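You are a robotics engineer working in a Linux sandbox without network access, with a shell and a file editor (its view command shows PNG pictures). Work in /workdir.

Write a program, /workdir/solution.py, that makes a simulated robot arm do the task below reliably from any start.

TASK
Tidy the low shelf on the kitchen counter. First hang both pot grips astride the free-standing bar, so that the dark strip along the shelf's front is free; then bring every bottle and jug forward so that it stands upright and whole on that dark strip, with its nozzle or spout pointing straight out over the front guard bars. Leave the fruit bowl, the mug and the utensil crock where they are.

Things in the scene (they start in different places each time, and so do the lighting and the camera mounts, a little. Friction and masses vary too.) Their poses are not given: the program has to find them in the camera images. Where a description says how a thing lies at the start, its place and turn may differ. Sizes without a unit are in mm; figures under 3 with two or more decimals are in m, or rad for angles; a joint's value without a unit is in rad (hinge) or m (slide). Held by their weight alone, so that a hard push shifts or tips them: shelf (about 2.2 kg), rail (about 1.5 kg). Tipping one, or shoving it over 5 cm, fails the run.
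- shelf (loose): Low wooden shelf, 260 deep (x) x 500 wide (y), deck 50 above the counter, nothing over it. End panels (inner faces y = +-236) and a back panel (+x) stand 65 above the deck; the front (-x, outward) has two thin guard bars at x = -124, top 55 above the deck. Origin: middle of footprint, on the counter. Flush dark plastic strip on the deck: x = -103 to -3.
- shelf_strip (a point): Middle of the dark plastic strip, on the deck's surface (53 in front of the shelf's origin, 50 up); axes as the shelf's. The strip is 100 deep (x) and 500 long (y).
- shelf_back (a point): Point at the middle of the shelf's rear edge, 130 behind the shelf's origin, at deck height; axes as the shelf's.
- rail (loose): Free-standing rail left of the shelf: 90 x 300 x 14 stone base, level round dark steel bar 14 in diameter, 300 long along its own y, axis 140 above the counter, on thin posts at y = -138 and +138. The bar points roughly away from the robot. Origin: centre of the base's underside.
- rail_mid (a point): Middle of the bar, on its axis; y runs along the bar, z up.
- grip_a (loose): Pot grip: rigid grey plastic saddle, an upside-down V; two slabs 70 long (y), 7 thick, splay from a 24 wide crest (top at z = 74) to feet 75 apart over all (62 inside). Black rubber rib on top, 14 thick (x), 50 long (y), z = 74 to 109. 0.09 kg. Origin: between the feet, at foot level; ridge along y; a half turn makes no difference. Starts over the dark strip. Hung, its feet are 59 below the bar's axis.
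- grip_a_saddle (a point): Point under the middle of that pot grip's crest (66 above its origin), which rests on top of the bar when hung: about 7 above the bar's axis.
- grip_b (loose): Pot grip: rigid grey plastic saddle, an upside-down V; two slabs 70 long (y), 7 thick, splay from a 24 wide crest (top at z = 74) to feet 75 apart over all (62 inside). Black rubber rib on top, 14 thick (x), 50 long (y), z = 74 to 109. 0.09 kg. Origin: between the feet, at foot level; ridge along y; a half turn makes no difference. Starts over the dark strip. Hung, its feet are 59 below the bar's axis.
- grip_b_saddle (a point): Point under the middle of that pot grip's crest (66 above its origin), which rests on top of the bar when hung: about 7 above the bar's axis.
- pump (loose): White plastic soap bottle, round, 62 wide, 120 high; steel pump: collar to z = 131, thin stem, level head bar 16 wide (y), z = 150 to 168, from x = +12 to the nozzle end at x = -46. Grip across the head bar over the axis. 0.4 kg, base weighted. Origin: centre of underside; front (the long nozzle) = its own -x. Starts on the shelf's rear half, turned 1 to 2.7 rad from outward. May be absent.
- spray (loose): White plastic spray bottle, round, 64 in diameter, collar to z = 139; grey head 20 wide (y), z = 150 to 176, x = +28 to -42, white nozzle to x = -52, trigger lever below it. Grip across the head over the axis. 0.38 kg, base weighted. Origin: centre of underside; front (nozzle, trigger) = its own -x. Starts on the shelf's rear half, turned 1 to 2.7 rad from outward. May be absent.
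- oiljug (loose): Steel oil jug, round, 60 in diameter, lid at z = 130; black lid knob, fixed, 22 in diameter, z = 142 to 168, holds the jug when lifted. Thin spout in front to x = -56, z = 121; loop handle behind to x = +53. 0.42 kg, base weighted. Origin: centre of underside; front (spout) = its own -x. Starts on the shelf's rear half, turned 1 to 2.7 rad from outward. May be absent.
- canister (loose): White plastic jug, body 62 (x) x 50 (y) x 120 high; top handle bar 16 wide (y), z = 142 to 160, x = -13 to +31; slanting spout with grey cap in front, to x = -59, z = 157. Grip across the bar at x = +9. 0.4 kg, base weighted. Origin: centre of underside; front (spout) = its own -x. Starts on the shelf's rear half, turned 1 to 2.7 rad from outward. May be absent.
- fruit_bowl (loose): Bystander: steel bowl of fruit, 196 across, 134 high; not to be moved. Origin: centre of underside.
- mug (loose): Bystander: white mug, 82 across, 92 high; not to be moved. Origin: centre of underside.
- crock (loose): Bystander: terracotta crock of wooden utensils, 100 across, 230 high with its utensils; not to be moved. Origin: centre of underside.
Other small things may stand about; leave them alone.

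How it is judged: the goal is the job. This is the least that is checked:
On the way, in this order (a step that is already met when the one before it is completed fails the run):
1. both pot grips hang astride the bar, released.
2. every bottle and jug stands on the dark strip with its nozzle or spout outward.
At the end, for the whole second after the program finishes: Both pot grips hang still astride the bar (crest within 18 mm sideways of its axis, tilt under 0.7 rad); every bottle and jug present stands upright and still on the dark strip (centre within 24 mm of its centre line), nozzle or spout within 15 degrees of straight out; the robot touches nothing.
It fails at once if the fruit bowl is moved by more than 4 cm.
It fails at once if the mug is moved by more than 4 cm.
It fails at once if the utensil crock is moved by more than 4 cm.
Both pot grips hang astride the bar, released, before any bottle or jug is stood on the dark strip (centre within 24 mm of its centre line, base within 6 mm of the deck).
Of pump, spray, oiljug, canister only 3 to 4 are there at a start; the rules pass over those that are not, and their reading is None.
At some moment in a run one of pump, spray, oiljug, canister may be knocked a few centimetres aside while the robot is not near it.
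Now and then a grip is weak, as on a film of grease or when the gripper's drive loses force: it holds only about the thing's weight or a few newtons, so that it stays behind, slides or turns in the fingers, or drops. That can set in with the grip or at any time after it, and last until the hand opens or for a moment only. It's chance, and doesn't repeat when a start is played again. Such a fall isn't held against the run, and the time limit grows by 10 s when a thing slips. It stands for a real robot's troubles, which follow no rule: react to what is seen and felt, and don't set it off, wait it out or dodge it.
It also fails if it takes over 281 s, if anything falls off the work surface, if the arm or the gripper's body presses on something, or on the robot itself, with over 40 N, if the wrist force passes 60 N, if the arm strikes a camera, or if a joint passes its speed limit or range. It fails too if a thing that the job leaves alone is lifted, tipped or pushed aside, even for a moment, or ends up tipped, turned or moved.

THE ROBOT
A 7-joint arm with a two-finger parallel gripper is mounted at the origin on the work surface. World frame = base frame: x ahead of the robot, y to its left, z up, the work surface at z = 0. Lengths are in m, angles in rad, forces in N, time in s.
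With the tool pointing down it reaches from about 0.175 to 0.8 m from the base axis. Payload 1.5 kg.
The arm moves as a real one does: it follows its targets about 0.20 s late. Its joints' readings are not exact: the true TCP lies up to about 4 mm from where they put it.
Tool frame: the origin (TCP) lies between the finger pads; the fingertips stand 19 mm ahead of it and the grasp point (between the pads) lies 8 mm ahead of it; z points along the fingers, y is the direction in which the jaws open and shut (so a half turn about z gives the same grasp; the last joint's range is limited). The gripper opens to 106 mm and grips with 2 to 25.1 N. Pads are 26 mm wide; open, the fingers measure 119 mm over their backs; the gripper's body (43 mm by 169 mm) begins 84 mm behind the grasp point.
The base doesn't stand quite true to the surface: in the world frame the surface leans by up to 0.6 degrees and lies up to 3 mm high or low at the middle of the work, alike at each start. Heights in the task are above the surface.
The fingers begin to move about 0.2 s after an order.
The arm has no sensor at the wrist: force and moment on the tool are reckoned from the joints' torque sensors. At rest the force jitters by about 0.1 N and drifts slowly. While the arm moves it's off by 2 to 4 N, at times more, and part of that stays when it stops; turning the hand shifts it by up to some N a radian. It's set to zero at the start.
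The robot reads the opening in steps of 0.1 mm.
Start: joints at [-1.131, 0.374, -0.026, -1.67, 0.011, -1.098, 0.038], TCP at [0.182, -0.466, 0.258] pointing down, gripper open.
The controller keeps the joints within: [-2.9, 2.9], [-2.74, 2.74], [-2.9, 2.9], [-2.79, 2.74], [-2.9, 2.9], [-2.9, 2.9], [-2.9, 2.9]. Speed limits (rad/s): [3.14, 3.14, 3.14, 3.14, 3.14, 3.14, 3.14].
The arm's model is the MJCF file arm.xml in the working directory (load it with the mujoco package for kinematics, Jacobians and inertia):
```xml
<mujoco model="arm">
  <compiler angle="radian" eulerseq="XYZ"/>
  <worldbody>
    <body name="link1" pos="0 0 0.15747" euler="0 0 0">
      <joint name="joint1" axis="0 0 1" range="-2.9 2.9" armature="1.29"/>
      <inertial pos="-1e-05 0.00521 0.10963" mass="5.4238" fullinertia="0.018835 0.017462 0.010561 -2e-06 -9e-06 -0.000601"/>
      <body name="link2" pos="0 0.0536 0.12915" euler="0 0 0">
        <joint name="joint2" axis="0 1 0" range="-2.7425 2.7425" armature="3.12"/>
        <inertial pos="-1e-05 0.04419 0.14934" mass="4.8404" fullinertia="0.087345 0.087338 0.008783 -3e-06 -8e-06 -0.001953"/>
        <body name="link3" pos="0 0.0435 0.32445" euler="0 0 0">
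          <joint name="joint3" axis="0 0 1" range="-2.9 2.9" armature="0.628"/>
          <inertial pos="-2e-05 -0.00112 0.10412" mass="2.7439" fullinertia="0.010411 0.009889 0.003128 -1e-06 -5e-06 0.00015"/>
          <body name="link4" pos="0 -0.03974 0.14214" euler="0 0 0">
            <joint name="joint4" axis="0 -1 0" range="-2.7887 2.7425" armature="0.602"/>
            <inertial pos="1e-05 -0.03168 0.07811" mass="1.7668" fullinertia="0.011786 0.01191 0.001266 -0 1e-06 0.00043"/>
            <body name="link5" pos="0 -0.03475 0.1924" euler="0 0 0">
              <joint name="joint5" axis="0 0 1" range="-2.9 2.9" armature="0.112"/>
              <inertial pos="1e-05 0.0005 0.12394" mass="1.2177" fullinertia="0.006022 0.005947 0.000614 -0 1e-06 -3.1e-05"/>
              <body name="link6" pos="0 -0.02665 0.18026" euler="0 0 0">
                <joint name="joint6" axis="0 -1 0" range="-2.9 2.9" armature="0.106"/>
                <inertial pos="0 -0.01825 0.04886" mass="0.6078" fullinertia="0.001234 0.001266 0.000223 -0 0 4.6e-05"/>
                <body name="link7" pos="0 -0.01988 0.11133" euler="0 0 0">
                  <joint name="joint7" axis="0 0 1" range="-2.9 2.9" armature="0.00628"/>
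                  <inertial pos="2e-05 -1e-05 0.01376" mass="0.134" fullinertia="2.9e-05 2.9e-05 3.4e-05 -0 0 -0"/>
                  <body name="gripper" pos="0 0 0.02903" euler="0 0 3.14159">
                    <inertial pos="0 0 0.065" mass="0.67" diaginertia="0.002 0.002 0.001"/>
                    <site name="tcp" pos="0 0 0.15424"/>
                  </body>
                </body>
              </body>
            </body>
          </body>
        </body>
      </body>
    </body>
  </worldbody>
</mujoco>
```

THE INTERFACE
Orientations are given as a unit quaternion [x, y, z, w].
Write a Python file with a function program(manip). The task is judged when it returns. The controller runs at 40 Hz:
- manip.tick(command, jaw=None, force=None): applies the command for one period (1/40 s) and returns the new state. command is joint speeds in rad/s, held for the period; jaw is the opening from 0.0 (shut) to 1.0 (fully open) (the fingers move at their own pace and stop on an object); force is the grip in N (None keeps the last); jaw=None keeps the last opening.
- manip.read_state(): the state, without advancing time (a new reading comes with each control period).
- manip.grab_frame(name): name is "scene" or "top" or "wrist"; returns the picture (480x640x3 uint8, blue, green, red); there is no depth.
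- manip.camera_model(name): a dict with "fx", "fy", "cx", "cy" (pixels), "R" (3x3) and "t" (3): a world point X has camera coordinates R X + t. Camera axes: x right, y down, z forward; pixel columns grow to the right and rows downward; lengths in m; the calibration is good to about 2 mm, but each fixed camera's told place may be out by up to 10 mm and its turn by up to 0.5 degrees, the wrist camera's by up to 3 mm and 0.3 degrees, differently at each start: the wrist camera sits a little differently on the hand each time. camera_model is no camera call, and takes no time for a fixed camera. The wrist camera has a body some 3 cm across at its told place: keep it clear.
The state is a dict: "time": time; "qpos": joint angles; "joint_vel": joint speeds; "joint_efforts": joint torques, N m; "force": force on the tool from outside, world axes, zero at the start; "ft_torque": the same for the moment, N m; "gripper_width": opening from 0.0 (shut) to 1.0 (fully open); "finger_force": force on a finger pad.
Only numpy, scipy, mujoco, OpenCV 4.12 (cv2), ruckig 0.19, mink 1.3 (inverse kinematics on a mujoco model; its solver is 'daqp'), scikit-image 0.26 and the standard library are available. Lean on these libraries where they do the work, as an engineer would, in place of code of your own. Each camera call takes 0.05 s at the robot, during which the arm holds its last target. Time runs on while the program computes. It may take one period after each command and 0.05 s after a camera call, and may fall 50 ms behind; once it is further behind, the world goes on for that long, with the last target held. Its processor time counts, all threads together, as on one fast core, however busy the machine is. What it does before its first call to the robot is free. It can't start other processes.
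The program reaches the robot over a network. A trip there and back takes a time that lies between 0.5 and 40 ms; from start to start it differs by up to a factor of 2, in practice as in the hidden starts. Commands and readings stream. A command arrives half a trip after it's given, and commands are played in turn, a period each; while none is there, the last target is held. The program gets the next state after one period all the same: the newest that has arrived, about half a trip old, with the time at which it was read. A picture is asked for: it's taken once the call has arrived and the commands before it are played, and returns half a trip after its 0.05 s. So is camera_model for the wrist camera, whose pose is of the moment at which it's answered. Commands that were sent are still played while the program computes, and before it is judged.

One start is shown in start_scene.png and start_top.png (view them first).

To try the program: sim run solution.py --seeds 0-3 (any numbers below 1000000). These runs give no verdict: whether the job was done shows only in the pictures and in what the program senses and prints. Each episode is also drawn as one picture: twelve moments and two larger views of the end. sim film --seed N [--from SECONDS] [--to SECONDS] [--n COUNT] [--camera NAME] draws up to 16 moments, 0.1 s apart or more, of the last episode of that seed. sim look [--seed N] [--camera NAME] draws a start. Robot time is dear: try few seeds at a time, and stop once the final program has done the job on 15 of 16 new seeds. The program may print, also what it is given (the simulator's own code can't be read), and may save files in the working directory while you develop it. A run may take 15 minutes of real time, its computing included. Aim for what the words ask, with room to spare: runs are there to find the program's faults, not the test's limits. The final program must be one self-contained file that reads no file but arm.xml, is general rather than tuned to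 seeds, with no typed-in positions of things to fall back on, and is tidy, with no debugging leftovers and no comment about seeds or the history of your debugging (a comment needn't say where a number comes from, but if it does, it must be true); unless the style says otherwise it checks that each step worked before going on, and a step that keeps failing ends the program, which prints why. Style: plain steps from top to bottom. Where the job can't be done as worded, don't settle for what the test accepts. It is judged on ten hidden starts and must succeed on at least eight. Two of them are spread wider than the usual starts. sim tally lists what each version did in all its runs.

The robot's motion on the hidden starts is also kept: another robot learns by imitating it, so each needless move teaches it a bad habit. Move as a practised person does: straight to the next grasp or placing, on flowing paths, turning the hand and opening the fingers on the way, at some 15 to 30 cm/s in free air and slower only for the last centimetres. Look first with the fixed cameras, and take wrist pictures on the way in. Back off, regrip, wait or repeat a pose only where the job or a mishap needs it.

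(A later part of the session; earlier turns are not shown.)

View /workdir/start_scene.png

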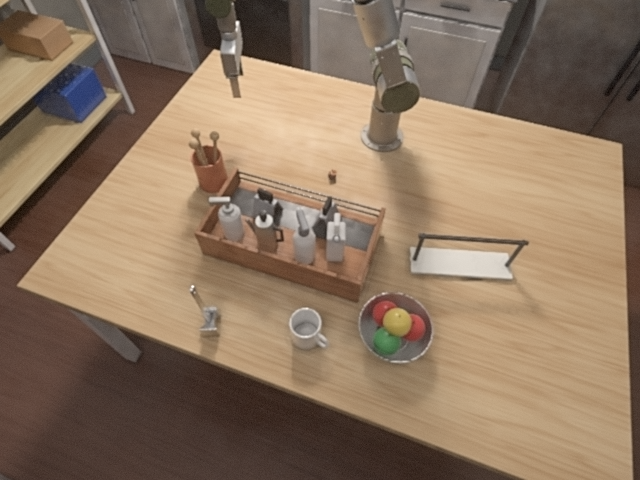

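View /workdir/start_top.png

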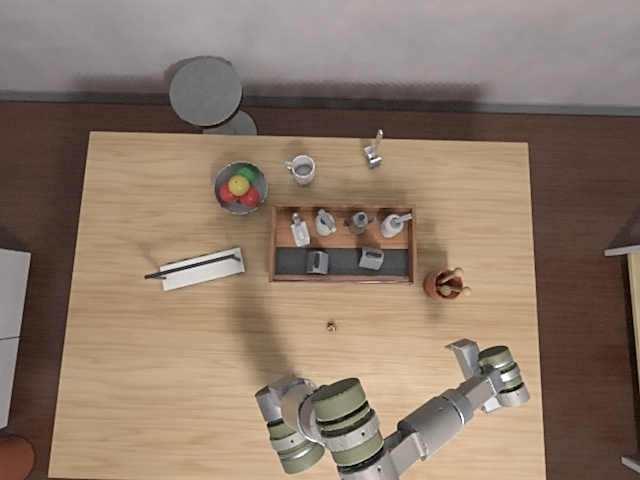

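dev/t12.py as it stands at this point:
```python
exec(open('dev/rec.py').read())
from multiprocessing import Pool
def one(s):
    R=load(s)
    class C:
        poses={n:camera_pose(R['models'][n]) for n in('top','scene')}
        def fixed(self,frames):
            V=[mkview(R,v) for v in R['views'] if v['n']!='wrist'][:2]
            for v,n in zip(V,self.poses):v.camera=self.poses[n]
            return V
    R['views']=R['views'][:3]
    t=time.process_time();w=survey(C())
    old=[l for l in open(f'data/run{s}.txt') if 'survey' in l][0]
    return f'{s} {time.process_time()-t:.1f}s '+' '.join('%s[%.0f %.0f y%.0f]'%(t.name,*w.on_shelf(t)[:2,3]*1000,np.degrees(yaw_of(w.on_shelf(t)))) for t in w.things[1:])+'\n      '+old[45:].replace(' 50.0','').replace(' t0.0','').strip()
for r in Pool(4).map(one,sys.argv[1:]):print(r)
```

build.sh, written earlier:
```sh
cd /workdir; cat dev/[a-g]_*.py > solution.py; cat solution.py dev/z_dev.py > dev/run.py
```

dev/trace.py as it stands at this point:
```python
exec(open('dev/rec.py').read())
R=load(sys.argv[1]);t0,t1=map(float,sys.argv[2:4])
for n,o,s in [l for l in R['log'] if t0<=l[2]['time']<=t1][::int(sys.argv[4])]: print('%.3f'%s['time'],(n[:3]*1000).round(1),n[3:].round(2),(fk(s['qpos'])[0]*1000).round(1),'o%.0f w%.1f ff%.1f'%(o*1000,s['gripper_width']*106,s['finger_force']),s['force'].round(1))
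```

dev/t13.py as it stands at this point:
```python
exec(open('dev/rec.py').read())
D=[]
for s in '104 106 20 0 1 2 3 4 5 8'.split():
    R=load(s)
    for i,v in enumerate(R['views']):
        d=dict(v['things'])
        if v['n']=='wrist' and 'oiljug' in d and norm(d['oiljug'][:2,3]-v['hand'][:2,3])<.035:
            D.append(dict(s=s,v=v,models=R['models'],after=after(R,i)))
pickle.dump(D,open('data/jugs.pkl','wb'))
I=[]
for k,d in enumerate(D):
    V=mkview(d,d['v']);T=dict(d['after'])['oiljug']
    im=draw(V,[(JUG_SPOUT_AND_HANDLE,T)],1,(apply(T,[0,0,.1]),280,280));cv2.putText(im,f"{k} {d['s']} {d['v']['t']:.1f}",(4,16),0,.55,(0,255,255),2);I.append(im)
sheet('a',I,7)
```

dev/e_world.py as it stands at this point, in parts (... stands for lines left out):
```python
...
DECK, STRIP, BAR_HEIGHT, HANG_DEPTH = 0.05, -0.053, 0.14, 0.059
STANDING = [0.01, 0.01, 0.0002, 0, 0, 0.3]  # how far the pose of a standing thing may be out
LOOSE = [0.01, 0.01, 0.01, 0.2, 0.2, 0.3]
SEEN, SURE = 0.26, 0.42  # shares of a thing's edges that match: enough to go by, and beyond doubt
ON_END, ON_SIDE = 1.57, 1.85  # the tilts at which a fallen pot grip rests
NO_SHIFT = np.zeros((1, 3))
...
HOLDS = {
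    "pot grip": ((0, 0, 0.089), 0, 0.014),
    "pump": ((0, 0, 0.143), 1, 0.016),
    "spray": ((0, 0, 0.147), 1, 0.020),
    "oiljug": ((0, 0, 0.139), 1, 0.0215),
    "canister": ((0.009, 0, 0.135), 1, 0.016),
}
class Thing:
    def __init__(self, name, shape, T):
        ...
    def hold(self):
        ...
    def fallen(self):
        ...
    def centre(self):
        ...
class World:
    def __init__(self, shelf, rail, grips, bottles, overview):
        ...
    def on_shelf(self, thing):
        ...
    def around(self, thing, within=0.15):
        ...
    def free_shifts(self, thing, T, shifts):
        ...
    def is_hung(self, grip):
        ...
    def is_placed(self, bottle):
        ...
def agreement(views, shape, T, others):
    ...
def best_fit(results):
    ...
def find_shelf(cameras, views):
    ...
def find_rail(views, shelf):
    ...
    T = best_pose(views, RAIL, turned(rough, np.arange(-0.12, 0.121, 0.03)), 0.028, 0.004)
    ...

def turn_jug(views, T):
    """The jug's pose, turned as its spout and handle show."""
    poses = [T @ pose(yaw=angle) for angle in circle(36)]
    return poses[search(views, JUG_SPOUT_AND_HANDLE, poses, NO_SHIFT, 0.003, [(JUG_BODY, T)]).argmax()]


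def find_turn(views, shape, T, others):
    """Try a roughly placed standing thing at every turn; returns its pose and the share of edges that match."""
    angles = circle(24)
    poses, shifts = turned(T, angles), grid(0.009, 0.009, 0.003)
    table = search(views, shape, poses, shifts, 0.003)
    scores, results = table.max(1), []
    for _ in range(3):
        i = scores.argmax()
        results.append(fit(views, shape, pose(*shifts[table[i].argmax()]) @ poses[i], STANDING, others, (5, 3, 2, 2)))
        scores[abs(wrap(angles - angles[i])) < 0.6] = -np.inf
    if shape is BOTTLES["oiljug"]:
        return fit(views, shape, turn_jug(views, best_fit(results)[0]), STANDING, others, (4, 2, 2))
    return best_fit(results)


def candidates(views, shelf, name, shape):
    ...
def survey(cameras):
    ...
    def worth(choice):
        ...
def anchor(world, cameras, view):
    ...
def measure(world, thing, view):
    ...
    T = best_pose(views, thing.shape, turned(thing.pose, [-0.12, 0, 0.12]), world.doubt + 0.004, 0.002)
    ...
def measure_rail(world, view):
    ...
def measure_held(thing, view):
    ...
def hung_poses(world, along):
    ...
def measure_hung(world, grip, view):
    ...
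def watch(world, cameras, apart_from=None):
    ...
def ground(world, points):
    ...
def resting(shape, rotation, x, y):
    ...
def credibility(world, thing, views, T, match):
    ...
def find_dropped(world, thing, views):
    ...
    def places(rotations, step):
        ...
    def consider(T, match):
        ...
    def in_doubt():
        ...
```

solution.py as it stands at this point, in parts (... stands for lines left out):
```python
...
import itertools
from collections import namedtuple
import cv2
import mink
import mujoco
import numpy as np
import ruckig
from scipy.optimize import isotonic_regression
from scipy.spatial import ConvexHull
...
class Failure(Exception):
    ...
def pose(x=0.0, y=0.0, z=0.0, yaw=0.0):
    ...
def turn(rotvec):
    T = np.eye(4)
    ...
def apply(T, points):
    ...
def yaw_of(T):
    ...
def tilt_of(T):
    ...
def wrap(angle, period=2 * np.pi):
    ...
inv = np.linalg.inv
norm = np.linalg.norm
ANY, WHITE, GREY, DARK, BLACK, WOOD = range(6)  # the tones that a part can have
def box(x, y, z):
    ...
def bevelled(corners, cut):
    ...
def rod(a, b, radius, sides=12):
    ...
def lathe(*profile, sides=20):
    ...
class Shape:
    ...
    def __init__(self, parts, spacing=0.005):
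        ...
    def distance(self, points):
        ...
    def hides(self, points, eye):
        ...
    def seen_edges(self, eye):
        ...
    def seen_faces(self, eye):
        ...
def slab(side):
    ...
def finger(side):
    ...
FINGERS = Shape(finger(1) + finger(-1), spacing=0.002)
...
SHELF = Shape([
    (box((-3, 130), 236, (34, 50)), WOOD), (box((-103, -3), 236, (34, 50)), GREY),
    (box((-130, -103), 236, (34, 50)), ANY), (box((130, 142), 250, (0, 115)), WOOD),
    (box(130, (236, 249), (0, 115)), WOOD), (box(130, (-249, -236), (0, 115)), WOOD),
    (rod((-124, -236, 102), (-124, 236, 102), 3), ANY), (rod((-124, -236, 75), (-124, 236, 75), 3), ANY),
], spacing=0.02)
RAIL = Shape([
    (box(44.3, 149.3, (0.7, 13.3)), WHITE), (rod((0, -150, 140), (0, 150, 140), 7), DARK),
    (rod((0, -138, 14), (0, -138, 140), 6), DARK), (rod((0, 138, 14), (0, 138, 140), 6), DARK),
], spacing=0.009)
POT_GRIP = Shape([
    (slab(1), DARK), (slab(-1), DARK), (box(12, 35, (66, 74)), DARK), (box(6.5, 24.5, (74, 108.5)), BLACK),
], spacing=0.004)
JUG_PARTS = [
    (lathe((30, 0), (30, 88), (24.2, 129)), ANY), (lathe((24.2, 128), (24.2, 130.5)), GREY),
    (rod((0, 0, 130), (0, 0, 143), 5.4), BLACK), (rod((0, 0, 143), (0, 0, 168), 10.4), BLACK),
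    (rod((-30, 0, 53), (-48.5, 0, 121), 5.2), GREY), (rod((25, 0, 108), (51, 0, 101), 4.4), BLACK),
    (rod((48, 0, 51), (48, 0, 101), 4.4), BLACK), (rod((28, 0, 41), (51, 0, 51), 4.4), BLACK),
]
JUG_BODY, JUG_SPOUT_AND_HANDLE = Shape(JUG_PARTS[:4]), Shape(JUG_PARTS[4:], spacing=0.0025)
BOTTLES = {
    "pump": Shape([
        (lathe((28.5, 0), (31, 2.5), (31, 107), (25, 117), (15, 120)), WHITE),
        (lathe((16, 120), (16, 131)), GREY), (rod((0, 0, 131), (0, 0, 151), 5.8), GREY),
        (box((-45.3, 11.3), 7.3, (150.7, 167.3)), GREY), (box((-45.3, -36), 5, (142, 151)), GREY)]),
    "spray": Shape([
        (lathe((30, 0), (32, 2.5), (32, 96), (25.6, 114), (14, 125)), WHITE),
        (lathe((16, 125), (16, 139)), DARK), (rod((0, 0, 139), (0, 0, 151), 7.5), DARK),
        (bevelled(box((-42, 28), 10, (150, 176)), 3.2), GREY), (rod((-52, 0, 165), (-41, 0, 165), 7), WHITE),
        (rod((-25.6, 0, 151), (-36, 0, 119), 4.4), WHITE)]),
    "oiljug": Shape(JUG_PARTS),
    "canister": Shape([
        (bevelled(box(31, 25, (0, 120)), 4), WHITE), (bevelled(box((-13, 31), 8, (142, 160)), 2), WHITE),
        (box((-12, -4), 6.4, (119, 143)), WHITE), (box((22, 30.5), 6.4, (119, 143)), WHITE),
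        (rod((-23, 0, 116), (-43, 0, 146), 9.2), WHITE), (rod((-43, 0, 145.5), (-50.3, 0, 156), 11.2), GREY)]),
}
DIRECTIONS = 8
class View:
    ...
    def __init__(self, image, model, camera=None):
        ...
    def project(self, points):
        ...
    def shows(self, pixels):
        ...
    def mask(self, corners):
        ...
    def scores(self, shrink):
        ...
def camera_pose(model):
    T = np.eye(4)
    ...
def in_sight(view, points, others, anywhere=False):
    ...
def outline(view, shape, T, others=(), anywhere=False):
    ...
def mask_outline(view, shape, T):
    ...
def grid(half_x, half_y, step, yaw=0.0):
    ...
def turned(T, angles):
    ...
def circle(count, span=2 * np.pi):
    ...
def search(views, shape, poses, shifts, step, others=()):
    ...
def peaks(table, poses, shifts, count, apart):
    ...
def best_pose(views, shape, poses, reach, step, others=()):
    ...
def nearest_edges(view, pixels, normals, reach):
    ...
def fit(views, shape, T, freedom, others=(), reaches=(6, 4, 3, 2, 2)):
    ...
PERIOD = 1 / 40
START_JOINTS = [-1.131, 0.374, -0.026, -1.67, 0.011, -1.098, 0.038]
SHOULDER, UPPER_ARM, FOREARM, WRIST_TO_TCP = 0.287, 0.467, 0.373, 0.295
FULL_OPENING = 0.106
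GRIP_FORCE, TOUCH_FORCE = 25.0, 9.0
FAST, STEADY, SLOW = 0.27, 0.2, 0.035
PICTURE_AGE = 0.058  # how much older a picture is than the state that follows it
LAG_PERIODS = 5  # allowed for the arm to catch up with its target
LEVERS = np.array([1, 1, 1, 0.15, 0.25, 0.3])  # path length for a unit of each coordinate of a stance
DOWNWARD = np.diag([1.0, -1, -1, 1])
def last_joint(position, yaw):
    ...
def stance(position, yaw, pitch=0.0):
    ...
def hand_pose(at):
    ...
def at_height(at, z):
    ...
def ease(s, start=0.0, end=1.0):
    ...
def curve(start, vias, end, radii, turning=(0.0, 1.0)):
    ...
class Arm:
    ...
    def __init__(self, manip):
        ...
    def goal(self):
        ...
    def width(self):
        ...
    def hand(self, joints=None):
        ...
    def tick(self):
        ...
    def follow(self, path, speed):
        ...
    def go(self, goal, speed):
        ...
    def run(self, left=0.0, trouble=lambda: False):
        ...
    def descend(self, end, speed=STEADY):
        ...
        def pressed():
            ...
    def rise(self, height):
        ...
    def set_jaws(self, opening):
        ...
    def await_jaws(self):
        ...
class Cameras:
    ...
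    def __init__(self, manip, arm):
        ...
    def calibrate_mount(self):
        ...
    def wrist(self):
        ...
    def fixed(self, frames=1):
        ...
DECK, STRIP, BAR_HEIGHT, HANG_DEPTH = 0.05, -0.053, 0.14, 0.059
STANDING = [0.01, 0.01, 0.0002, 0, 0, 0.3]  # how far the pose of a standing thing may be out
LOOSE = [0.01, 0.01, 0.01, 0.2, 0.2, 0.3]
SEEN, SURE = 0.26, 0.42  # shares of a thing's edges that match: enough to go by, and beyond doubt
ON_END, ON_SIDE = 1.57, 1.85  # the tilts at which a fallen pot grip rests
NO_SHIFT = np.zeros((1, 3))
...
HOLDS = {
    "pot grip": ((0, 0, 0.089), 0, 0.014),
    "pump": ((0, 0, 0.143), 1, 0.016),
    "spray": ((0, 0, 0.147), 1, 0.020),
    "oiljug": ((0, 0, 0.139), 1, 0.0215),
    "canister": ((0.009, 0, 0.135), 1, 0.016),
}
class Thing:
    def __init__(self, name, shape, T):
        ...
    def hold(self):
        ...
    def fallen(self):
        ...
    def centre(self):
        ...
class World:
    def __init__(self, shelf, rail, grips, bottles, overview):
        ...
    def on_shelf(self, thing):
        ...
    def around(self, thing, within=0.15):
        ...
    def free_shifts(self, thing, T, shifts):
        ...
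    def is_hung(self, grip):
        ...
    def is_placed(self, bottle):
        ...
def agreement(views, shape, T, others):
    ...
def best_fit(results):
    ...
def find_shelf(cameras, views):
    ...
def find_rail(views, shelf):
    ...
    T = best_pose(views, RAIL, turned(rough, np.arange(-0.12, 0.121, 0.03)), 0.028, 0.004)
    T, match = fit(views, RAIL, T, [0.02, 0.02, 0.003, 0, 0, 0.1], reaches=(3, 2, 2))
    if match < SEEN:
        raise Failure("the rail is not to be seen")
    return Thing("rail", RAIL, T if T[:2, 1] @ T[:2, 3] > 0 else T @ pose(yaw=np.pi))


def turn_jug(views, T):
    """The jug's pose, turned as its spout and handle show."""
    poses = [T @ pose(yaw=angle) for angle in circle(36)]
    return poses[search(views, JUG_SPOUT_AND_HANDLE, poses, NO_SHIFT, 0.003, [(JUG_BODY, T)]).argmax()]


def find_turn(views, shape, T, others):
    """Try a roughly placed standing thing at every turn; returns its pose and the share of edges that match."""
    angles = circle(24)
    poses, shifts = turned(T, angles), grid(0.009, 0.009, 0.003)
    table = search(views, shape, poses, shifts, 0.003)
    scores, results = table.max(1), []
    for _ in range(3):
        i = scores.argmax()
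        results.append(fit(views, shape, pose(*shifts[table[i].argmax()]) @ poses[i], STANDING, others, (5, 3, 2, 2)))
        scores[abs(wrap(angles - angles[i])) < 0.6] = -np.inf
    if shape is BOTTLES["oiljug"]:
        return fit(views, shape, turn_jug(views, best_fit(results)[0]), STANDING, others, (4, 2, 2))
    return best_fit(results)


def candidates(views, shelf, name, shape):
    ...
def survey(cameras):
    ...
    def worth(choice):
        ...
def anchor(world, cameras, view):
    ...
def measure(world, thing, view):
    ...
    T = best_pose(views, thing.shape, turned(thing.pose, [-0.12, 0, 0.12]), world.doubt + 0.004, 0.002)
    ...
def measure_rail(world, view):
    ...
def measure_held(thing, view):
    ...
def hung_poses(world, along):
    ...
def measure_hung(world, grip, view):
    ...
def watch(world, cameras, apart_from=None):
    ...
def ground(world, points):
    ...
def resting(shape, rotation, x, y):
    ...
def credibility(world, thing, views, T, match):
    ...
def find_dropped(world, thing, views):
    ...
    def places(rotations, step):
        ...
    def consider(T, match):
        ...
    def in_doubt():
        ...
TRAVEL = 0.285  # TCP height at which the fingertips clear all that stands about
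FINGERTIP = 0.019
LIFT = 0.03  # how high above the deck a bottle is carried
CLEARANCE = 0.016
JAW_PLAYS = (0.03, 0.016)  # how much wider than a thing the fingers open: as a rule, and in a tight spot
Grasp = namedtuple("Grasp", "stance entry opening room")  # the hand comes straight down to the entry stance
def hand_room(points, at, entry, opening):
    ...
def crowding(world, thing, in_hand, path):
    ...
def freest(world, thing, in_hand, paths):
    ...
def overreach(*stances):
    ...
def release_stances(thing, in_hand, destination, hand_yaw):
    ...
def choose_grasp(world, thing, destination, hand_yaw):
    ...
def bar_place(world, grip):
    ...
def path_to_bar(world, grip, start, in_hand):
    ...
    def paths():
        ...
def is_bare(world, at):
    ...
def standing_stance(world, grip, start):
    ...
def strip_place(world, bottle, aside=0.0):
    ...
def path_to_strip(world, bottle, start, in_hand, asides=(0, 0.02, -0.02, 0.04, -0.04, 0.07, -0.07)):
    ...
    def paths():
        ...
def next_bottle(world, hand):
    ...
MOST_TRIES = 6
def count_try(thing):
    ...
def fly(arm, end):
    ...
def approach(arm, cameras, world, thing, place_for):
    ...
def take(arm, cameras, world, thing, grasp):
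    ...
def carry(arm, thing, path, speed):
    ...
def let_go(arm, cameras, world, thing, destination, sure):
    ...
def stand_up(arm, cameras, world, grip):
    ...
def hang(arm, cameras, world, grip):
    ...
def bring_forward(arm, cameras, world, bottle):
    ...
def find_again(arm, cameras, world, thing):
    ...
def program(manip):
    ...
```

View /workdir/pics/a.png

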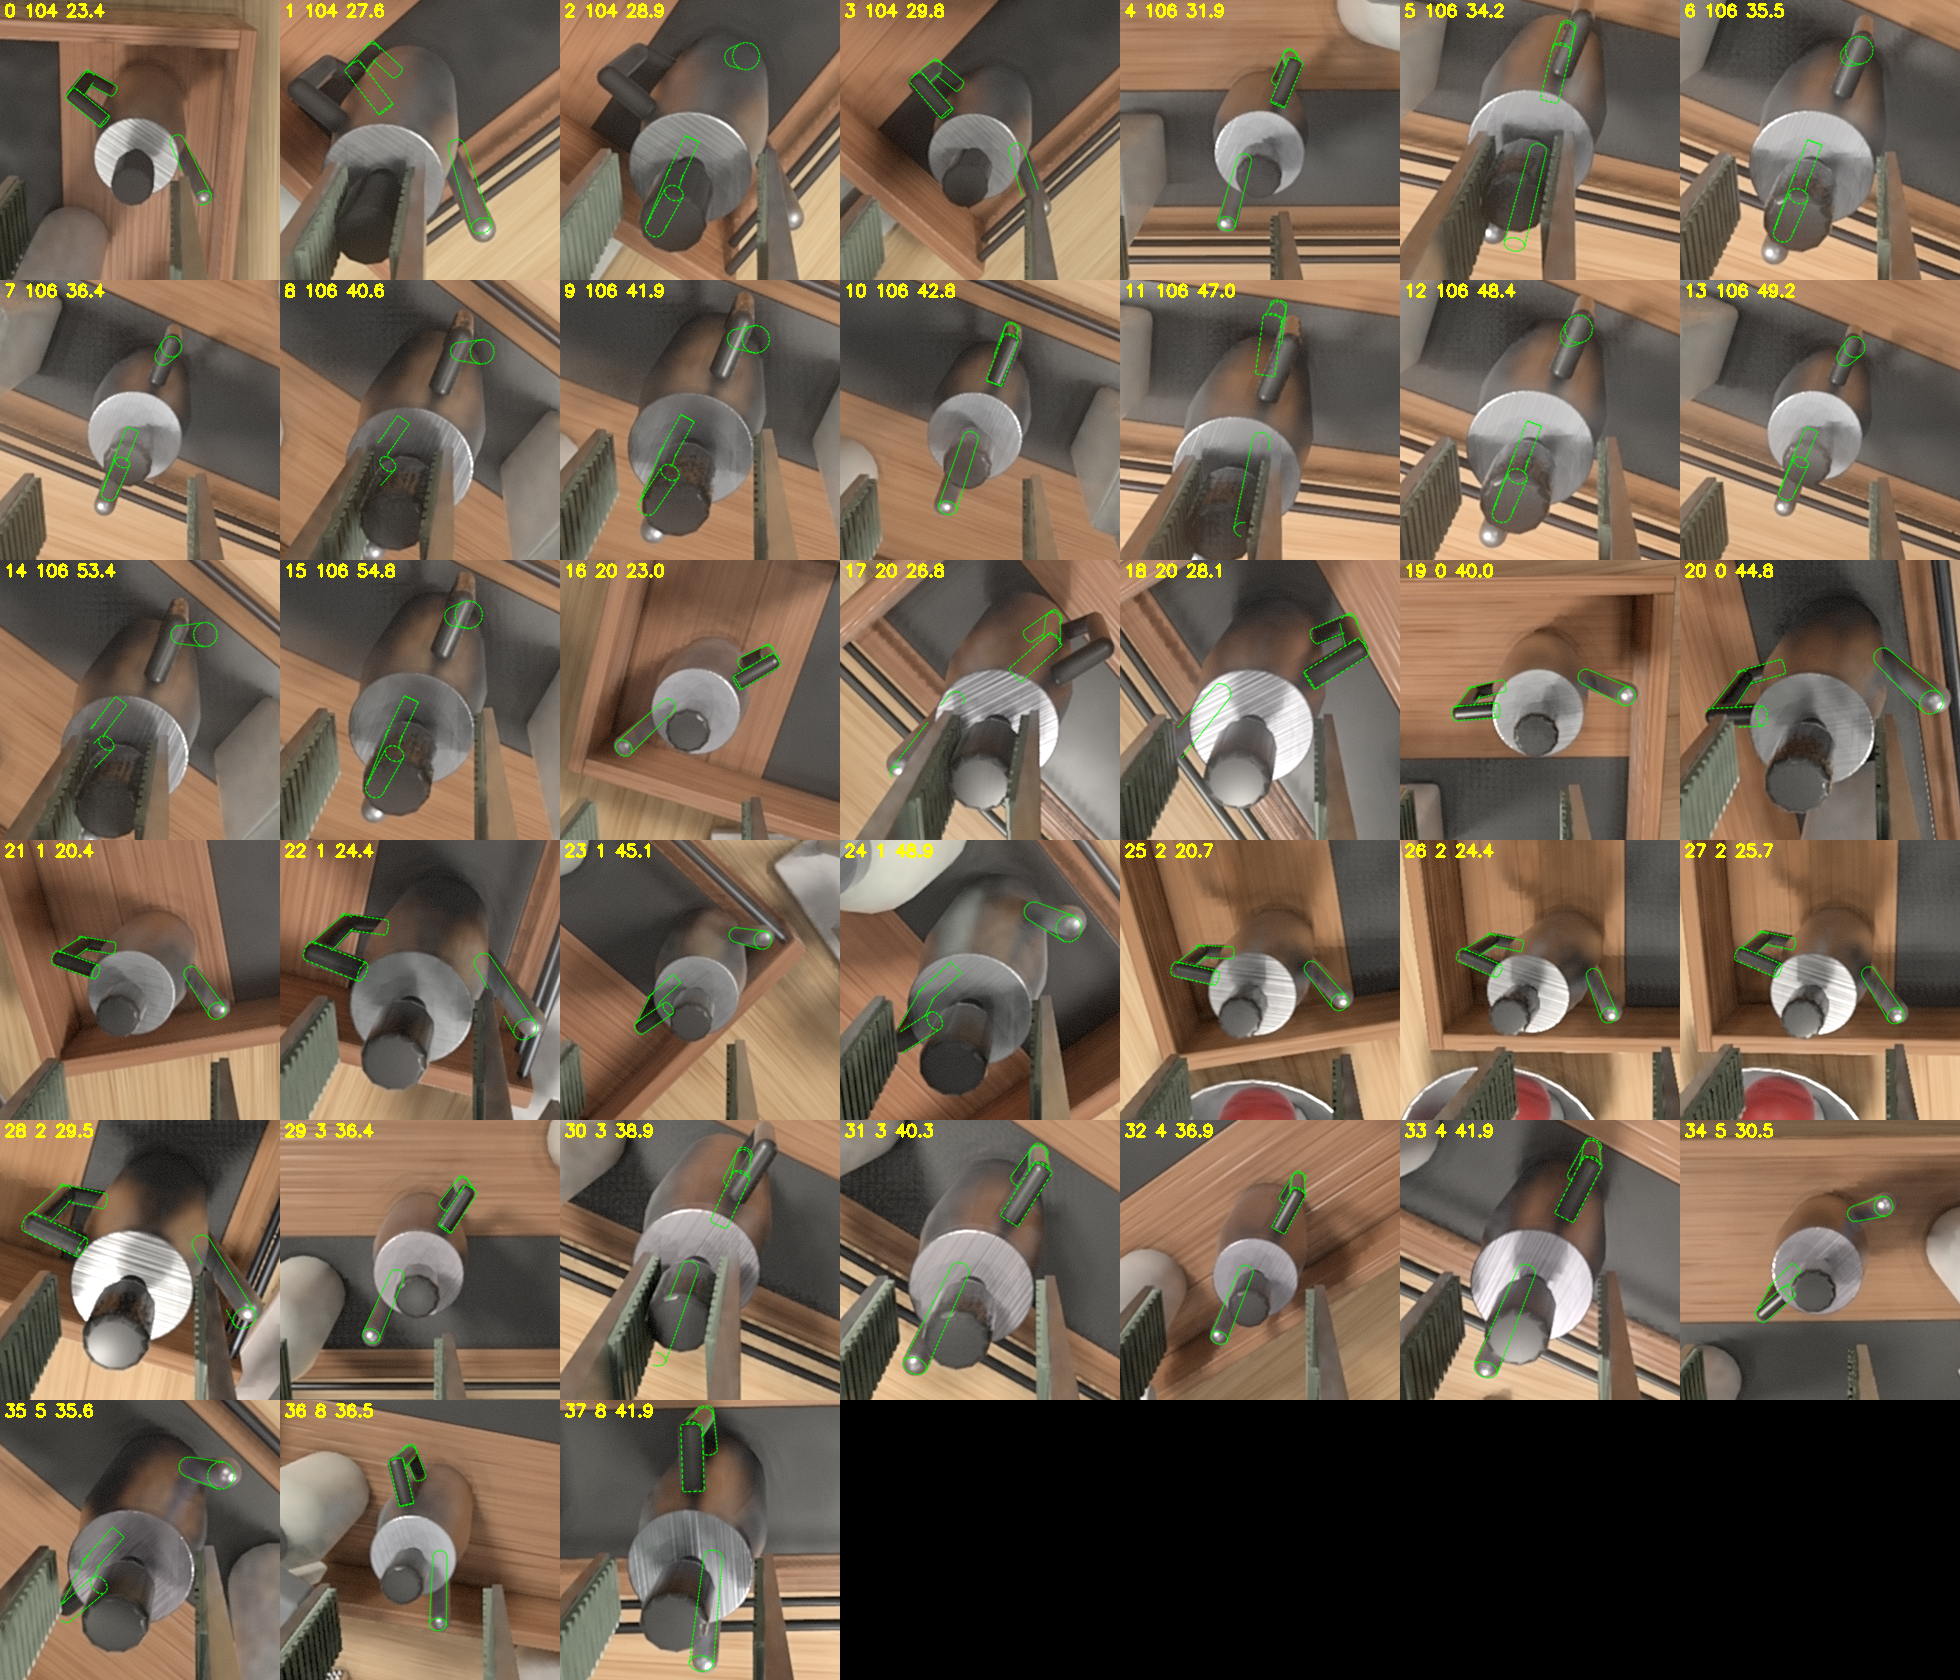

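```bash
cd /workdir && cat > dev/t14.py <<'E'
exec(open('dev/rec.py').read())
D=pickle.load(open('data/jugs.pkl','rb'));J=BOTTLES['oiljug']
A=circle(72)
def ev(views,T):
    out=[]
    for a in A:
        P=T@pose(yaw=a);L=0;M=0
        for v in views:
            _,px,n,l=outline(v,JUG_SPOUT_AND_HANDLE,P,[(JUG_BODY,T)])
            if len(l):
                e,s=nearest_edges(v,px,n,3);L+=l.sum();M+=l@(s*np.exp(-(e/2.5)**2))
        out.append((L,M))
    L,M=np.array(out).T
    S=search(views,JUG_SPOUT_AND_HANDLE,[T@pose(yaw=a) for a in A],NO_SHIFT,.003,[(JUG_BODY,T)])[:,0]/len(views)
    return dict(S=S,SL=S*np.sqrt(L)/10,S3=(S-.3)*L/100,M=(M-.25*L)/100,Z=(M-.2*L)/np.sqrt(L+20)/10,C=((M-.2*L)+.5*S*L)/np.sqrt(L+20)/10)
def rep(k,views,T):
    r=ev(views,T);d=abs(wrap(A))
    print(k,' | '.join('%s %.2f %.2f %3.0f%s'%(n,s[d<.22].max(),s[d>.5].max(),np.degrees(wrap(A[s.argmax()])),'!!' if d[s.argmax()]>.22 else '  ') for n,s in r.items()))
for k,d in enumerate(D):
    if k in(1,5,8,11,14,17,30):continue
    V=mkview(d,d['v']);T=dict(d['after'])['oiljug']
    if k==2:T=T@pose(yaw=-1.77)
    if k in(6,7,9,12,13,15):T=T@pose(yaw=np.pi+.1*(k==9))
    T,m=fit([V],J,T,STANDING);rep(k,[V],T)
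for s in '104 106 20 2 4 5 8 21 22 23 24 25 27'.split():
    R=load(s);V=[mkview(R,v) for v in R['views'] if v['n']!='wrist'];T=dict([v for v in R['views'] if v['n']=='top'][1]['things'])['oiljug']
    T,m=fit(V[2:4],J,T,STANDING);rep('s'+s,V[2:4],T)
E
python dev/t14.py
```

```text
0 S 0.76 -0.02   0   | SL 1.39 -0.03   0   | S3 1.54 -0.50   0   | M 1.21 -0.17   0   | Z 0.73 -0.04   0   | C 1.41 -0.05   0  
2 S 0.26 0.41  95!! | SL 0.51 0.55  95!! | S3 -0.14 0.20  95!! | M 0.86 -0.18   0   | Z 0.53 -0.10   0   | C 0.78 0.17   0  
3 S 0.40 0.30   0   | SL 0.70 0.50   0   | S3 0.31 -0.01   0   | M 0.42 -0.29   0   | Z 0.32 -0.09   0   | C 0.66 -0.03   0  
4 S 0.44 0.12   0   | SL 0.81 0.20   0   | S3 0.47 -0.37   0   | M 0.74 -0.16   0   | Z 0.48 -0.05   0   | C 0.88 0.02   0  
6 S 0.32 0.44 -180!! | SL 0.64 0.47   0   | S3 0.09 0.16 -180!! | M 1.06 -0.01   0   | Z 0.62 0.04   0   | C 0.93 0.26   0  
7 S 0.37 0.43 -180!! | SL 0.67 0.55   0   | S3 0.23 0.21   0   | M 0.77 -0.06   0   | Z 0.50 0.02   0   | C 0.83 0.28   0  
9 S 0.29 0.45 175!! | SL 0.56 0.54   0   | S3 -0.03 0.22 175!! | M 0.90 -0.05   0   | Z 0.55 -0.00   0   | C 0.82 0.21   0  
10 S 0.40 0.41 175!! | SL 0.72 0.54   0   | S3 0.32 0.19   0   | M 0.52 0.05   0   | Z 0.37 0.10   0   | C 0.72 0.36   0  
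12 S 0.29 0.39 -180!! | SL 0.57 0.41   0   | S3 -0.04 0.10 -180!! | M 0.77 -0.01   0   | Z 0.48 0.04   0   | C 0.76 0.23   0  
13 S 0.30 0.45 -180!! | SL 0.55 0.59 -180!! | S3 0.01 0.26 -180!! | M 0.51 -0.02   0   | Z 0.36 0.04   0   | C 0.63 0.32   0  
15 S 0.35 0.38 175!! | SL 0.68 0.53   5   | S3 0.20 0.16   5   | M 0.56 -0.09   5   | Z 0.38 -0.03   5   | C 0.71 0.15   5  
16 S 0.53 0.29   0   | SL 0.97 0.47   0   | S3 0.77 -0.02   0   | M 0.98 -0.18   0   | Z 0.61 -0.03   0   | C 1.08 0.18   0  
18 S 0.53 0.35   0   | SL 1.00 0.46   0   | S3 0.81 0.06   0   | M 0.96 -0.18   0   | Z 0.59 -0.06   0   | C 1.07 0.05   0  
19 S 0.59 -0.02   0   | SL 1.08 -0.05   0   | S3 0.97 -1.16   0   | M 1.18 -0.26   0   | Z 0.71 -0.04   0   | C 1.24 -0.19   0  
20 S 0.61 0.42   0   | SL 1.21 0.51   0   | S3 1.22 0.14   0   | M 0.51 -0.12   0   | Z 0.35 -0.05   0   | C 0.94 0.19   0  
21 S 0.75 -0.05   0   | SL 1.40 -0.10   0   | S3 1.57 -0.82   0   | M 1.11 -0.31   0   | Z 0.67 -0.08   0   | C 1.35 -0.19   0  
22 S 0.63 0.49   0   | SL 1.37 0.60   0   | S3 1.56 0.28   0   | M 1.21 -0.14   0   | Z 0.65 -0.02   0   | C 1.32 0.18   0  
23 S 0.59 0.01   0   | SL 0.92 0.02   0   | S3 0.71 -0.49   0   | M 0.44 -0.30   0   | Z 0.34 -0.07   0   | C 0.79 -0.08   0  
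24 S 0.53 0.30   0   | SL 0.79 0.32   0   | S3 0.51 0.00   0   | M 0.11 -0.16   0   | Z 0.14 -0.10   0   | C 0.52 0.05   0  
25 S 0.52 -0.06   0   | SL 0.97 -0.11   0   | S3 0.76 -0.94   0   | M 0.84 -0.24   0   | Z 0.53 -0.03   0   | C 1.00 -0.21   0  
26 S 0.53 -0.06   0   | SL 0.97 -0.12   0   | S3 0.77 -0.63   0   | M 0.88 -0.19   0   | Z 0.55 -0.08   0   | C 1.02 -0.15   0  
27 S 0.53 -0.02   0   | SL 1.00 -0.03   0   | S3 0.82 -1.06   0   | M 0.76 -0.26   0   | Z 0.48 -0.08   0   | C 0.97 -0.10   0  
28 S 0.47 0.51 105!! | SL 1.04 0.55   0   | S3 0.84 0.25   0   | M 0.83 -0.12   0   | Z 0.48 0.02   0   | C 0.99 0.18   0  
29 S 0.45 0.22   0   | SL 0.82 0.32   0   | S3 0.50 -0.18   0   | M 0.98 -0.11   0   | Z 0.61 0.01   0   | C 1.01 0.15   0  
31 S 0.33 0.27   0   | SL 0.67 0.49   0   | S3 0.13 -0.07   0   | M 1.23 -0.06   0   | Z 0.69 0.06   0   | C 1.02 0.30   0  
32 S 0.41 0.30   0   | SL 0.73 0.38   0   | S3 0.35 0.01   0   | M 0.93 -0.11   0   | Z 0.59 -0.03   0   | C 0.95 0.12   0  
33 S 0.41 0.23   0   | SL 0.81 0.35   0   | S3 0.43 -0.10   0   | M 1.21 -0.12   0   | Z 0.69 -0.07   0   | C 1.09 0.03   0  
34 S 0.46 0.08   0   | SL 0.73 0.14   0   | S3 0.40 -0.73   0   | M 0.69 0.05   0   | Z 0.50 0.12   0   | C 0.85 0.17   0  
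35 S 0.40 0.25  -5   | SL 0.59 0.46  -5   | S3 0.21 -0.13  -5   | M -0.05 -0.18   0   | Z 0.04 -0.11   0   | C 0.31 0.01   0  
36 S 0.57 0.16   0   | SL 1.07 0.25   0   | S3 0.94 -0.33   0   | M 1.17 -0.16   0   | Z 0.70 -0.04   0   | C 1.22 0.07   0  
37 S 0.35 0.20   0   | SL 0.73 0.31   0   | S3 0.22 -0.22   0   | M 0.88 -0.10   0   | Z 0.52 -0.05   0   | C 0.87 -0.04   0  
s104 S 0.20 0.18   0   | SL 0.20 0.19   0   | S3 -0.10 -0.14   0   | M 0.18 -0.04   0   | Z 0.21 0.01   0   | C 0.31 0.03   0  
s106 S 0.65 0.40   0   | SL 0.76 0.48   0   | S3 0.48 0.14   0   | M 0.15 0.02   0   | Z 0.18 0.07   0   | C 0.53 0.20   0  
s20 S 0.43 0.17   0   | SL 0.42 0.18   0   | S3 0.12 -0.16   0   | M 0.24 -0.07   0   | Z 0.27 -0.00   0   | C 0.45 0.04   0  
s2 S 0.42 0.21   0   | SL 0.43 0.20   0   | S3 0.13 -0.09   0   | M 0.28 0.01   0   | Z 0.30 0.05   0   | C 0.49 0.09   0  
s4 S 0.25 0.07   5   | SL 0.27 0.07   5   | S3 -0.07 -0.21   5   | M 0.44 -0.02   0   | Z 0.41 0.02   0   | C 0.53 -0.00   0  
s5 S 0.54 0.17   0   | SL 0.69 0.21   0   | S3 0.39 -0.18   0   | M 0.33 -0.06   0   | Z 0.30 0.01   0   | C 0.63 0.07   0  
s8 S 0.43 0.10   0   | SL 0.44 0.11   0   | S3 0.14 -0.25   0   | M 0.23 -0.04   0   | Z 0.25 0.03   0   | C 0.45 0.07   0  
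s21 S 0.47 0.08   0   | SL 0.51 0.09   0   | S3 0.20 -0.29   0   | M 0.23 -0.08   0   | Z 0.25 -0.01   0   | C 0.48 0.03   0  
s22 S 0.41 0.13   0   | SL 0.47 0.14   0   | S3 0.14 -0.18   0   | M 0.31 -0.06   0   | Z 0.30 -0.00   0   | C 0.52 0.06   0  
s23 S 0.32 0.20   0   | SL 0.38 0.23   0   | S3 0.02 -0.13   0   | M 0.19 0.06   0   | Z 0.20 0.10   0   | C 0.38 0.20   0  
s24 S 0.42 0.12   0   | SL 0.52 0.16   0   | S3 0.18 -0.20   0   | M 0.26 -0.05   0   | Z 0.26 -0.01   0   | C 0.50 0.05   0  
s25 S 0.13 0.10   0   | SL 0.08 0.12 -90!! | S3 -0.06 -0.19   0   | M -0.00 -0.07   0   | Z 0.02 -0.03   0   | C 0.05 -0.03   0  
s27 S 0.33 0.03   0   | SL 0.36 0.03   0   | S3 0.04 -0.15   0   | M 0.20 -0.07   0   | Z 0.22 -0.02   0   | C 0.38 -0.03   0
```

```bash
cd /workdir && python - <<'E'
exec(open('dev/ed.py').read())
ed('e_world','''    poses = [T @ pose(yaw=angle) for angle in circle(36)]
    return poses[search(views, JUG_SPOUT_AND_HANDLE, poses, NO_SHIFT, 0.003, [(JUG_BODY, T)]).argmax()]
''','''    shape, body = JUG_SPOUT_AND_HANDLE, [(JUG_BODY, T)]
    poses = [T @ pose(yaw=angle) for angle in circle(36)]
    scores, results = search(views, shape, poses, NO_SHIFT, 0.003, body)[:, 0], []
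    for i in {0, *best_turns(scores, 4)}:
        T, match = fit(views, shape, poses[i], [0, 0, 0, 0, 0, 0.1], body, (7, 3))
        shown = sum(outline(view, shape, T, body)[3].sum() for view in views)  # a turn that hides both proves little
        results.append((T, (match - 0.2 + 0.5 * agreement(views, shape, T, body)) * np.sqrt(shown)))
    return best_fit(results)[0]
''','''def turn_jug(''','''def best_turns(scores, count):
    """Of scores evenly spread round the circle, the indices of the best that lie well apart."""
    angles, found = circle(len(scores)), []
    for _ in range(count):
        found.append(scores.argmax())
        scores = np.where(abs(wrap(angles - angles[found[-1]])) < 0.6, -np.inf, scores)
    return found


def turn_jug(''','''    angles = circle(24)
    poses, shifts = turned(T, angles), grid(0.009, 0.009, 0.003)
''','''    poses, shifts = turned(T, circle(24)), grid(0.009, 0.009, 0.003)
''','''    scores, results = table.max(1), []
    for _ in range(3):
        i = scores.argmax()
        results.append(fit(views, shape, pose(*shifts[table[i].argmax()]) @ poses[i], STANDING, others, (5, 3, 2, 2)))
        scores[abs(wrap(angles - angles[i])) < 0.6] = -np.inf
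''','''    results = [fit(views, shape, pose(*shifts[table[i].argmax()]) @ poses[i], STANDING, others, (5, 3, 2, 2))
               for i in best_turns(table.max(1), 3)]
''')
E
sh dev/build.sh; cat > dev/t15.py <<'E'
exec(open('dev/rec.py').read())
from multiprocessing import Pool
D=pickle.load(open('data/jugs.pkl','rb'));J=BOTTLES['oiljug']
def one(k):
    rng=np.random.default_rng(k);d=D[k]
    V=mkview(d,d['v']);T=dict(d['after'])['oiljug']
    if k==2:T=T@pose(yaw=-1.77)
    if k in(6,7,9,12,13,15):T=T@pose(yaw=np.pi+.1*(k==9))
    T,m=fit([V],J,T,STANDING);o=[];t0=time.process_time()
    th=[Thing(n,SH[n],P) for n,P in d['after']];w=World(th[0],th[1],th[2:4],th[4:],None);w.doubt=.008;j=[t for t in th if t.name=='oiljug'][0]
    for a in [0,.05,-.1,*rng.uniform(-3.2,3.2,9)]:
        j.pose=pose(*rng.normal(0,.002,2))@T@pose(yaw=a);measure(w,j,V);o.append(round(np.degrees(yaw_of(inv(T)@j.pose))))
    return k,o,round((time.process_time()-t0)/12,3)
def two(s):
    rng=np.random.default_rng(int(s))
    R=load(s);V=[mkview(R,v) for v in R['views'][:8] if v['n']!='wrist'][2:4];T=dict([v for v in R['views'] if v['n']=='top'][1]['things'])['oiljug']
    T,m=fit(V,J,T,STANDING);return 's'+s,[round(np.degrees(yaw_of(inv(T)@turn_jug(V,T@pose(yaw=a))))) for a in rng.uniform(-3.2,3.2,8)]
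P=Pool(4)
for r in P.map(one,[k for k in range(len(D)) if k not in(1,5,8,11,14,17,30)])+P.map(two,'104 106 20 2 4 5 8 21 22 23 24 25 27'.split()):print(*r)
E
python dev/t15.py
```

```text
0 [0, 0, 0, 0, 0, 0, 0, 0, 0, 0, 0, 0] 0.103
2 [0, 0, 0, 1, 0, 1, 0, 0, 1, 1, 1, 0] 0.192
3 [1, 2, 2, 2, -1, 2, -1, -1, 2, 0, 2, 0] 0.116
4 [0, 0, 0, 0, 0, 0, 0, 0, 0, 1, 0, 0] 0.109
6 [0, -1, 0, 0, -1, -1, 0, 0, 0, 174, -1, 0] 0.206
7 [0, 0, 0, 0, 0, -1, 0, -1, -177, -1, 0, 0] 0.12
9 [0, 2, 0, 2, 178, 2, 178, 2, 2, 0, 2, 178] 0.176
10 [0, -3, -3, -3, 0, -3, 0, -3, -3, 0, -3, -3] 0.117
12 [0, -2, 0, -2, 0, 0, 0, 175, 175, 0, 171, 175] 0.149
13 [1, 1, 1, 1, 179, 179, 179, 1, 0, -177, 0, -177] 0.101
15 [5, 3, 3, 5, 5, 3, 5, 5, 5, 5, 5, 178] 0.207
16 [0, 0, 0, -1, 1, 0, 3, 0, 3, 0, 1, 3] 0.118
18 [0, 0, 0, -1, -1, -1, 0, 0, -1, -5, 0, 0] 0.194
19 [0, 0, 0, 0, 0, 0, 0, 0, 0, 0, 3, 0] 0.114
20 [0, 0, 0, -1, 3, 0, 0, 0, 0, 0, 0, 3] 0.103
21 [0, 0, 0, 0, 0, 0, 0, 0, 0, 0, 0, 0] 0.112
22 [1, 1, 1, 1, 1, 2, 5, 1, 5, 1, 1, 1] 0.183
23 [0, 0, 0, 0, 0, 0, 0, 0, 0, 0, 0, 0] 0.104
24 [0, 0, 0, 0, 0, 0, 0, 0, 0, 0, 5, 0] 0.11
25 [0, 1, 1, 2, 2, 1, 1, 0, 0, 2, 0, 2] 0.105
26 [0, 0, 0, 0, 0, 0, 0, 1, 1, 1, 1, 1] 0.113
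27 [0, 0, 0, 0, -1, 0, 0, 0, 0, 0, 0, 0] 0.104
28 [0, 4, 0, 4, 0, 4, 4, 0, 4, 0, 0, 4] 0.167
29 [0, 1, 0, -13, 1, 0, 0, 0, 0, -175, 0, 0] 0.111
31 [0, 0, 0, 0, -176, -177, 0, -176, 0, -174, -174, -176] 0.115
32 [0, 0, 0, 0, -1, 0, 0, 0, 0, 0, 1, 1] 0.106
33 [0, 0, 0, 0, 14, 3, 0, 0, 14, 0, 12, 0] 0.169
34 [0, 0, 0, 0, 0, 0, 0, 0, 0, 0, -2, 0] 0.113
35 [-2, -2, -2, -2, 1, -2, 0, -2, 0, 0, 0, -2] 0.124
36 [0, 0, 0, 0, 0, 4, 3, 3, 0, 1, 0, 0] 0.106
37 [0, 2, 0, 0, 0, 0, 0, -144, 0, 0, 0, 2] 0.181
s104 [-1, 0, -1, 1, -1, -2, -1, 0]
s106 [0, 0, 0, 0, 0, 0, -1, 0]
s20 [0, -1, 0, 0, -1, 0, 0, 0]
s2 [1, 0, -1, 0, 0, 1, -1, 0]
s4 [1, 1, 1, -1, 0, 1, 0, 0]
s5 [0, 1, -1, 0, -1, -1, -1, 1]
s8 [0, 0, 1, -1, -1, 0, 0, 1]
s21 [0, -1, -1, 0, -1, -1, 0, -1]
s22 [0, 0, 0, -1, -1, 0, 0, 1]
s23 [0, 0, -3, -1, -2, 0, 0, -1]
s24 [0, -1, 0, 1, 1, -1, 0, 0]
s25 [117, -2, 117, 1, -1, -1, 0, 117]
s27 [0, 0, 0, 1, 0, -1, 0, 0]
```

```bash
cd /workdir && python - <<'E'
exec(open('dev/ed.py').read())
s=open('dev/e_world.py').read()
a=s.index('    shape, body = JUG_SPOUT');b=s.index('def find_turn')
ed('e_world',s[a:b],'''    shape, body = JUG_SPOUT_AND_HANDLE, [(JUG_BODY, T)]
    poses = [T @ pose(yaw=angle) for angle in circle(72)]
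    shown, matched = np.zeros((2, len(poses)))
    for (i, at), view in itertools.product(enumerate(poses), views):
        _, pixels, normals, lengths = outline(view, shape, at, body)
        if len(pixels):
            errors, strengths = nearest_edges(view, pixels, normals, 4)
            shown[i] += lengths.sum()
            matched[i] += lengths @ (strengths * np.exp(-(errors / 3.5) ** 2))
    results = []
    for i in {0, *best_turns((matched - 0.2 * shown) / np.sqrt(shown + 20), 3)}:
        T, match = fit(views, shape, poses[i], [0, 0, 0, 0, 0, 0.1], body, (5, 3))
        score = match - 0.2 + 0.5 * agreement(views, shape, T, body)
        results.append((T, score * np.sqrt(shown[i])))  # a turn that would hide most of them proves little
    return best_fit(results)[0]


''')
ed('b_shapes','Shape(JUG_PARTS[4:], spacing=0.0025)','Shape(JUG_PARTS[4:], spacing=0.004)')
E
sh dev/build.sh; python dev/t15.py; python dev/t12.py 20 25 104 106
```

```text
0 [0, 0, 0, 0, 0, 0, 0, 0, 0, 0, 0, 0] 0.115
2 [0, 1, 0, 1, 0, 1, 1, 1, 0, 1, 1, 0] 0.206
3 [1, 2, 2, 2, 0, 0, 0, 1, 0, 0, 0, 0] 0.115
4 [0, 0, 0, 0, 0, 0, 0, 0, 0, 0, 0, 0] 0.118
6 [0, -1, 0, 0, -1, -1, 0, 0, 0, -1, -1, 0] 0.227
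7 [0, -1, 0, -1, 0, 0, 0, 0, -1, -1, 0, 0] 0.122
9 [0, 2, 0, 2, 2, 2, 2, 2, 2, 0, 0, 2] 0.172
10 [0, -3, -3, 0, 0, 0, 0, -3, 0, -3, -3, -3] 0.11
12 [0, -2, 0, -2, -2, 0, 0, -2, 0, 0, -2, -2] 0.156
13 [1, 1, 1, 1, 1, 1, 1, 1, 1, 0, 0, 0] 0.117
15 [5, 3, 3, 5, 5, 3, 5, 5, 5, 5, 5, 3] 0.214
16 [0, 0, 0, 0, 0, 0, 0, 0, 0, 0, 0, 0] 0.111
18 [0, 0, 0, 0, -1, 0, -1, 0, 0, 0, 0, 0] 0.209
19 [0, 0, 0, 0, 0, 0, 0, 0, 0, 0, 0, 0] 0.106
20 [0, 0, 0, 0, 3, 0, 0, 0, 3, 3, 3, 0] 0.105
21 [0, 0, 0, 0, 0, 0, 0, 0, 0, 0, 0, 0] 0.115
22 [1, 1, 1, 1, 1, 2, 1, 1, 1, 1, 1, 1] 0.179
23 [0, 0, 0, 0, 0, 0, 0, 0, 0, 0, 0, 0] 0.116
24 [0, 0, 18, 18, 0, 0, 0, 0, 0, 0, 0, 0] 0.105
25 [0, 1, 1, 0, 1, 0, 0, 1, 1, 1, 1, 1] 0.121
26 [0, 0, 0, 0, 0, 0, 1, 0, 0, 0, 0, 0] 0.114
27 [0, 0, 0, 0, 0, 0, 0, 0, 0, 0, 0, 0] 0.114
28 [0, 4, 0, 4, 4, 4, 0, 4, 1, 4, 0, 0] 0.15
29 [0, 1, 0, 1, 1, 0, 0, 0, 1, 0, 0, 0] 0.119
31 [0, 0, 0, 0, 0, 0, 0, 0, 0, 0, 0, 0] 0.125
32 [0, 0, 0, 0, 0, 0, 0, 0, 0, 0, 0, 0] 0.115
33 [0, 0, 0, 0, 0, 0, 0, 0, 0, 0, 0, 0] 0.189
34 [0, 0, 0, 0, 0, 0, 0, 0, 1, 0, 0, 0] 0.107
35 [-2, -2, 0, -2, -2, -2, 0, -2, 0, 0, 0, 0] 0.138
36 [0, 0, 0, 0, 0, 0, 0, 0, 0, 0, 0, 0] 0.116
37 [0, 2, 0, 0, 0, 2, 0, 0, 2, 2, 2, 2] 0.178
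s104 [0, -1, -1, -1, 0, -1, -1, -1]
s106 [0, 0, 0, 0, 0, 0, 0, 0]
s20 [0, 0, 0, 0, 0, 0, 0, 0]
s2 [0, 0, 0, 0, 0, 0, 0, 0]
s4 [0, 1, 1, 0, 1, 0, 0, 0]
s5 [-1, -1, 0, 0, 0, -1, 0, -1]
s8 [0, 0, 0, 0, 0, 0, 0, 0]
s21 [-1, -1, -1, 0, -1, -1, -1, -1]
s22 [0, 0, 0, 0, 0, 0, 0, 0]
s23 [0, 0, -1, -1, 0, 0, 0, 0]
s24 [0, 0, 0, 0, 0, 0, 0, 0]
s25 [0, 1, -2, -2, 1, 1, 0, 0]
s27 [0, 0, 0, 0, 0, 0, 0, 0]
20 6.2s rail[-70 450 y18] pot grip[-50 -158 y164] pot grip[-52 130 y-22] pump[-4 -72 y-109] spray[60 -157 y60] oiljug[64 164 y-134] canister[10 29 y6]
      0] rail[-70.3 449.8 -0.3 y18.0] pot grip[-50.0 -157.9 y164.2] pot grip[-51.8 129.9 y-21.6] pump[-3.6 -72.4 y-108.8] spray[59.6 -157.4 y60.2] oiljug[64.3 164.0 y-133.8] canister[9.6 28.6 y6.2]
25 6.1s rail[-239 306 y13] pot grip[-53 -129 y-12] pot grip[35 41 y-60] pump[67 -58 y-126] oiljug[19 163 y-166] canister[67 -171 y-99]
      .0] rail[-239.1 305.9 -0.1 y12.9] pot grip[-52.6 -128.6 y-12.3] pot grip[34.9 41.0 y-59.7] pump[67.0 -57.5 y-126.6] oiljug[18.9 162.8 y-166.3] canister[67.5 -171.2 y-99.2]
104 6.0s rail[-37 434 y3] pot grip[-53 -156 y-50] pot grip[-42 143 y119] pump[74 -171 y147] spray[4 49 y31] oiljug[67 183 y146] canister[48 -64 y56]
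      0.0] rail[-36.7 434.0 -2.1 y3.1] pot grip[-42.0 142.8 y119.2] pot grip[-52.9 -156.0 y130.8] pump[73.9 -170.5 y146.7] spray[4.2 48.6 y30.9] oiljug[67.4 183.1 y146.1] canister[48.2 -64.3 y56.5]
106 6.4s rail[45 489 y-11] pot grip[-42 167 y-82] pot grip[-54 -107 y60] spray[64 -73 y-96] oiljug[-18 16 y-24] canister[47 92 y140]
      0.0] rail[45.1 488.6 -0.2 y-10.6] pot grip[-42.0 166.7 y-81.5] pot grip[-53.6 -107.2 y60.4] spray[64.3 -72.9 y-96.1] oiljug[-17.7 15.9 y-24.1] canister[47.4 92.3 y140.4]
```

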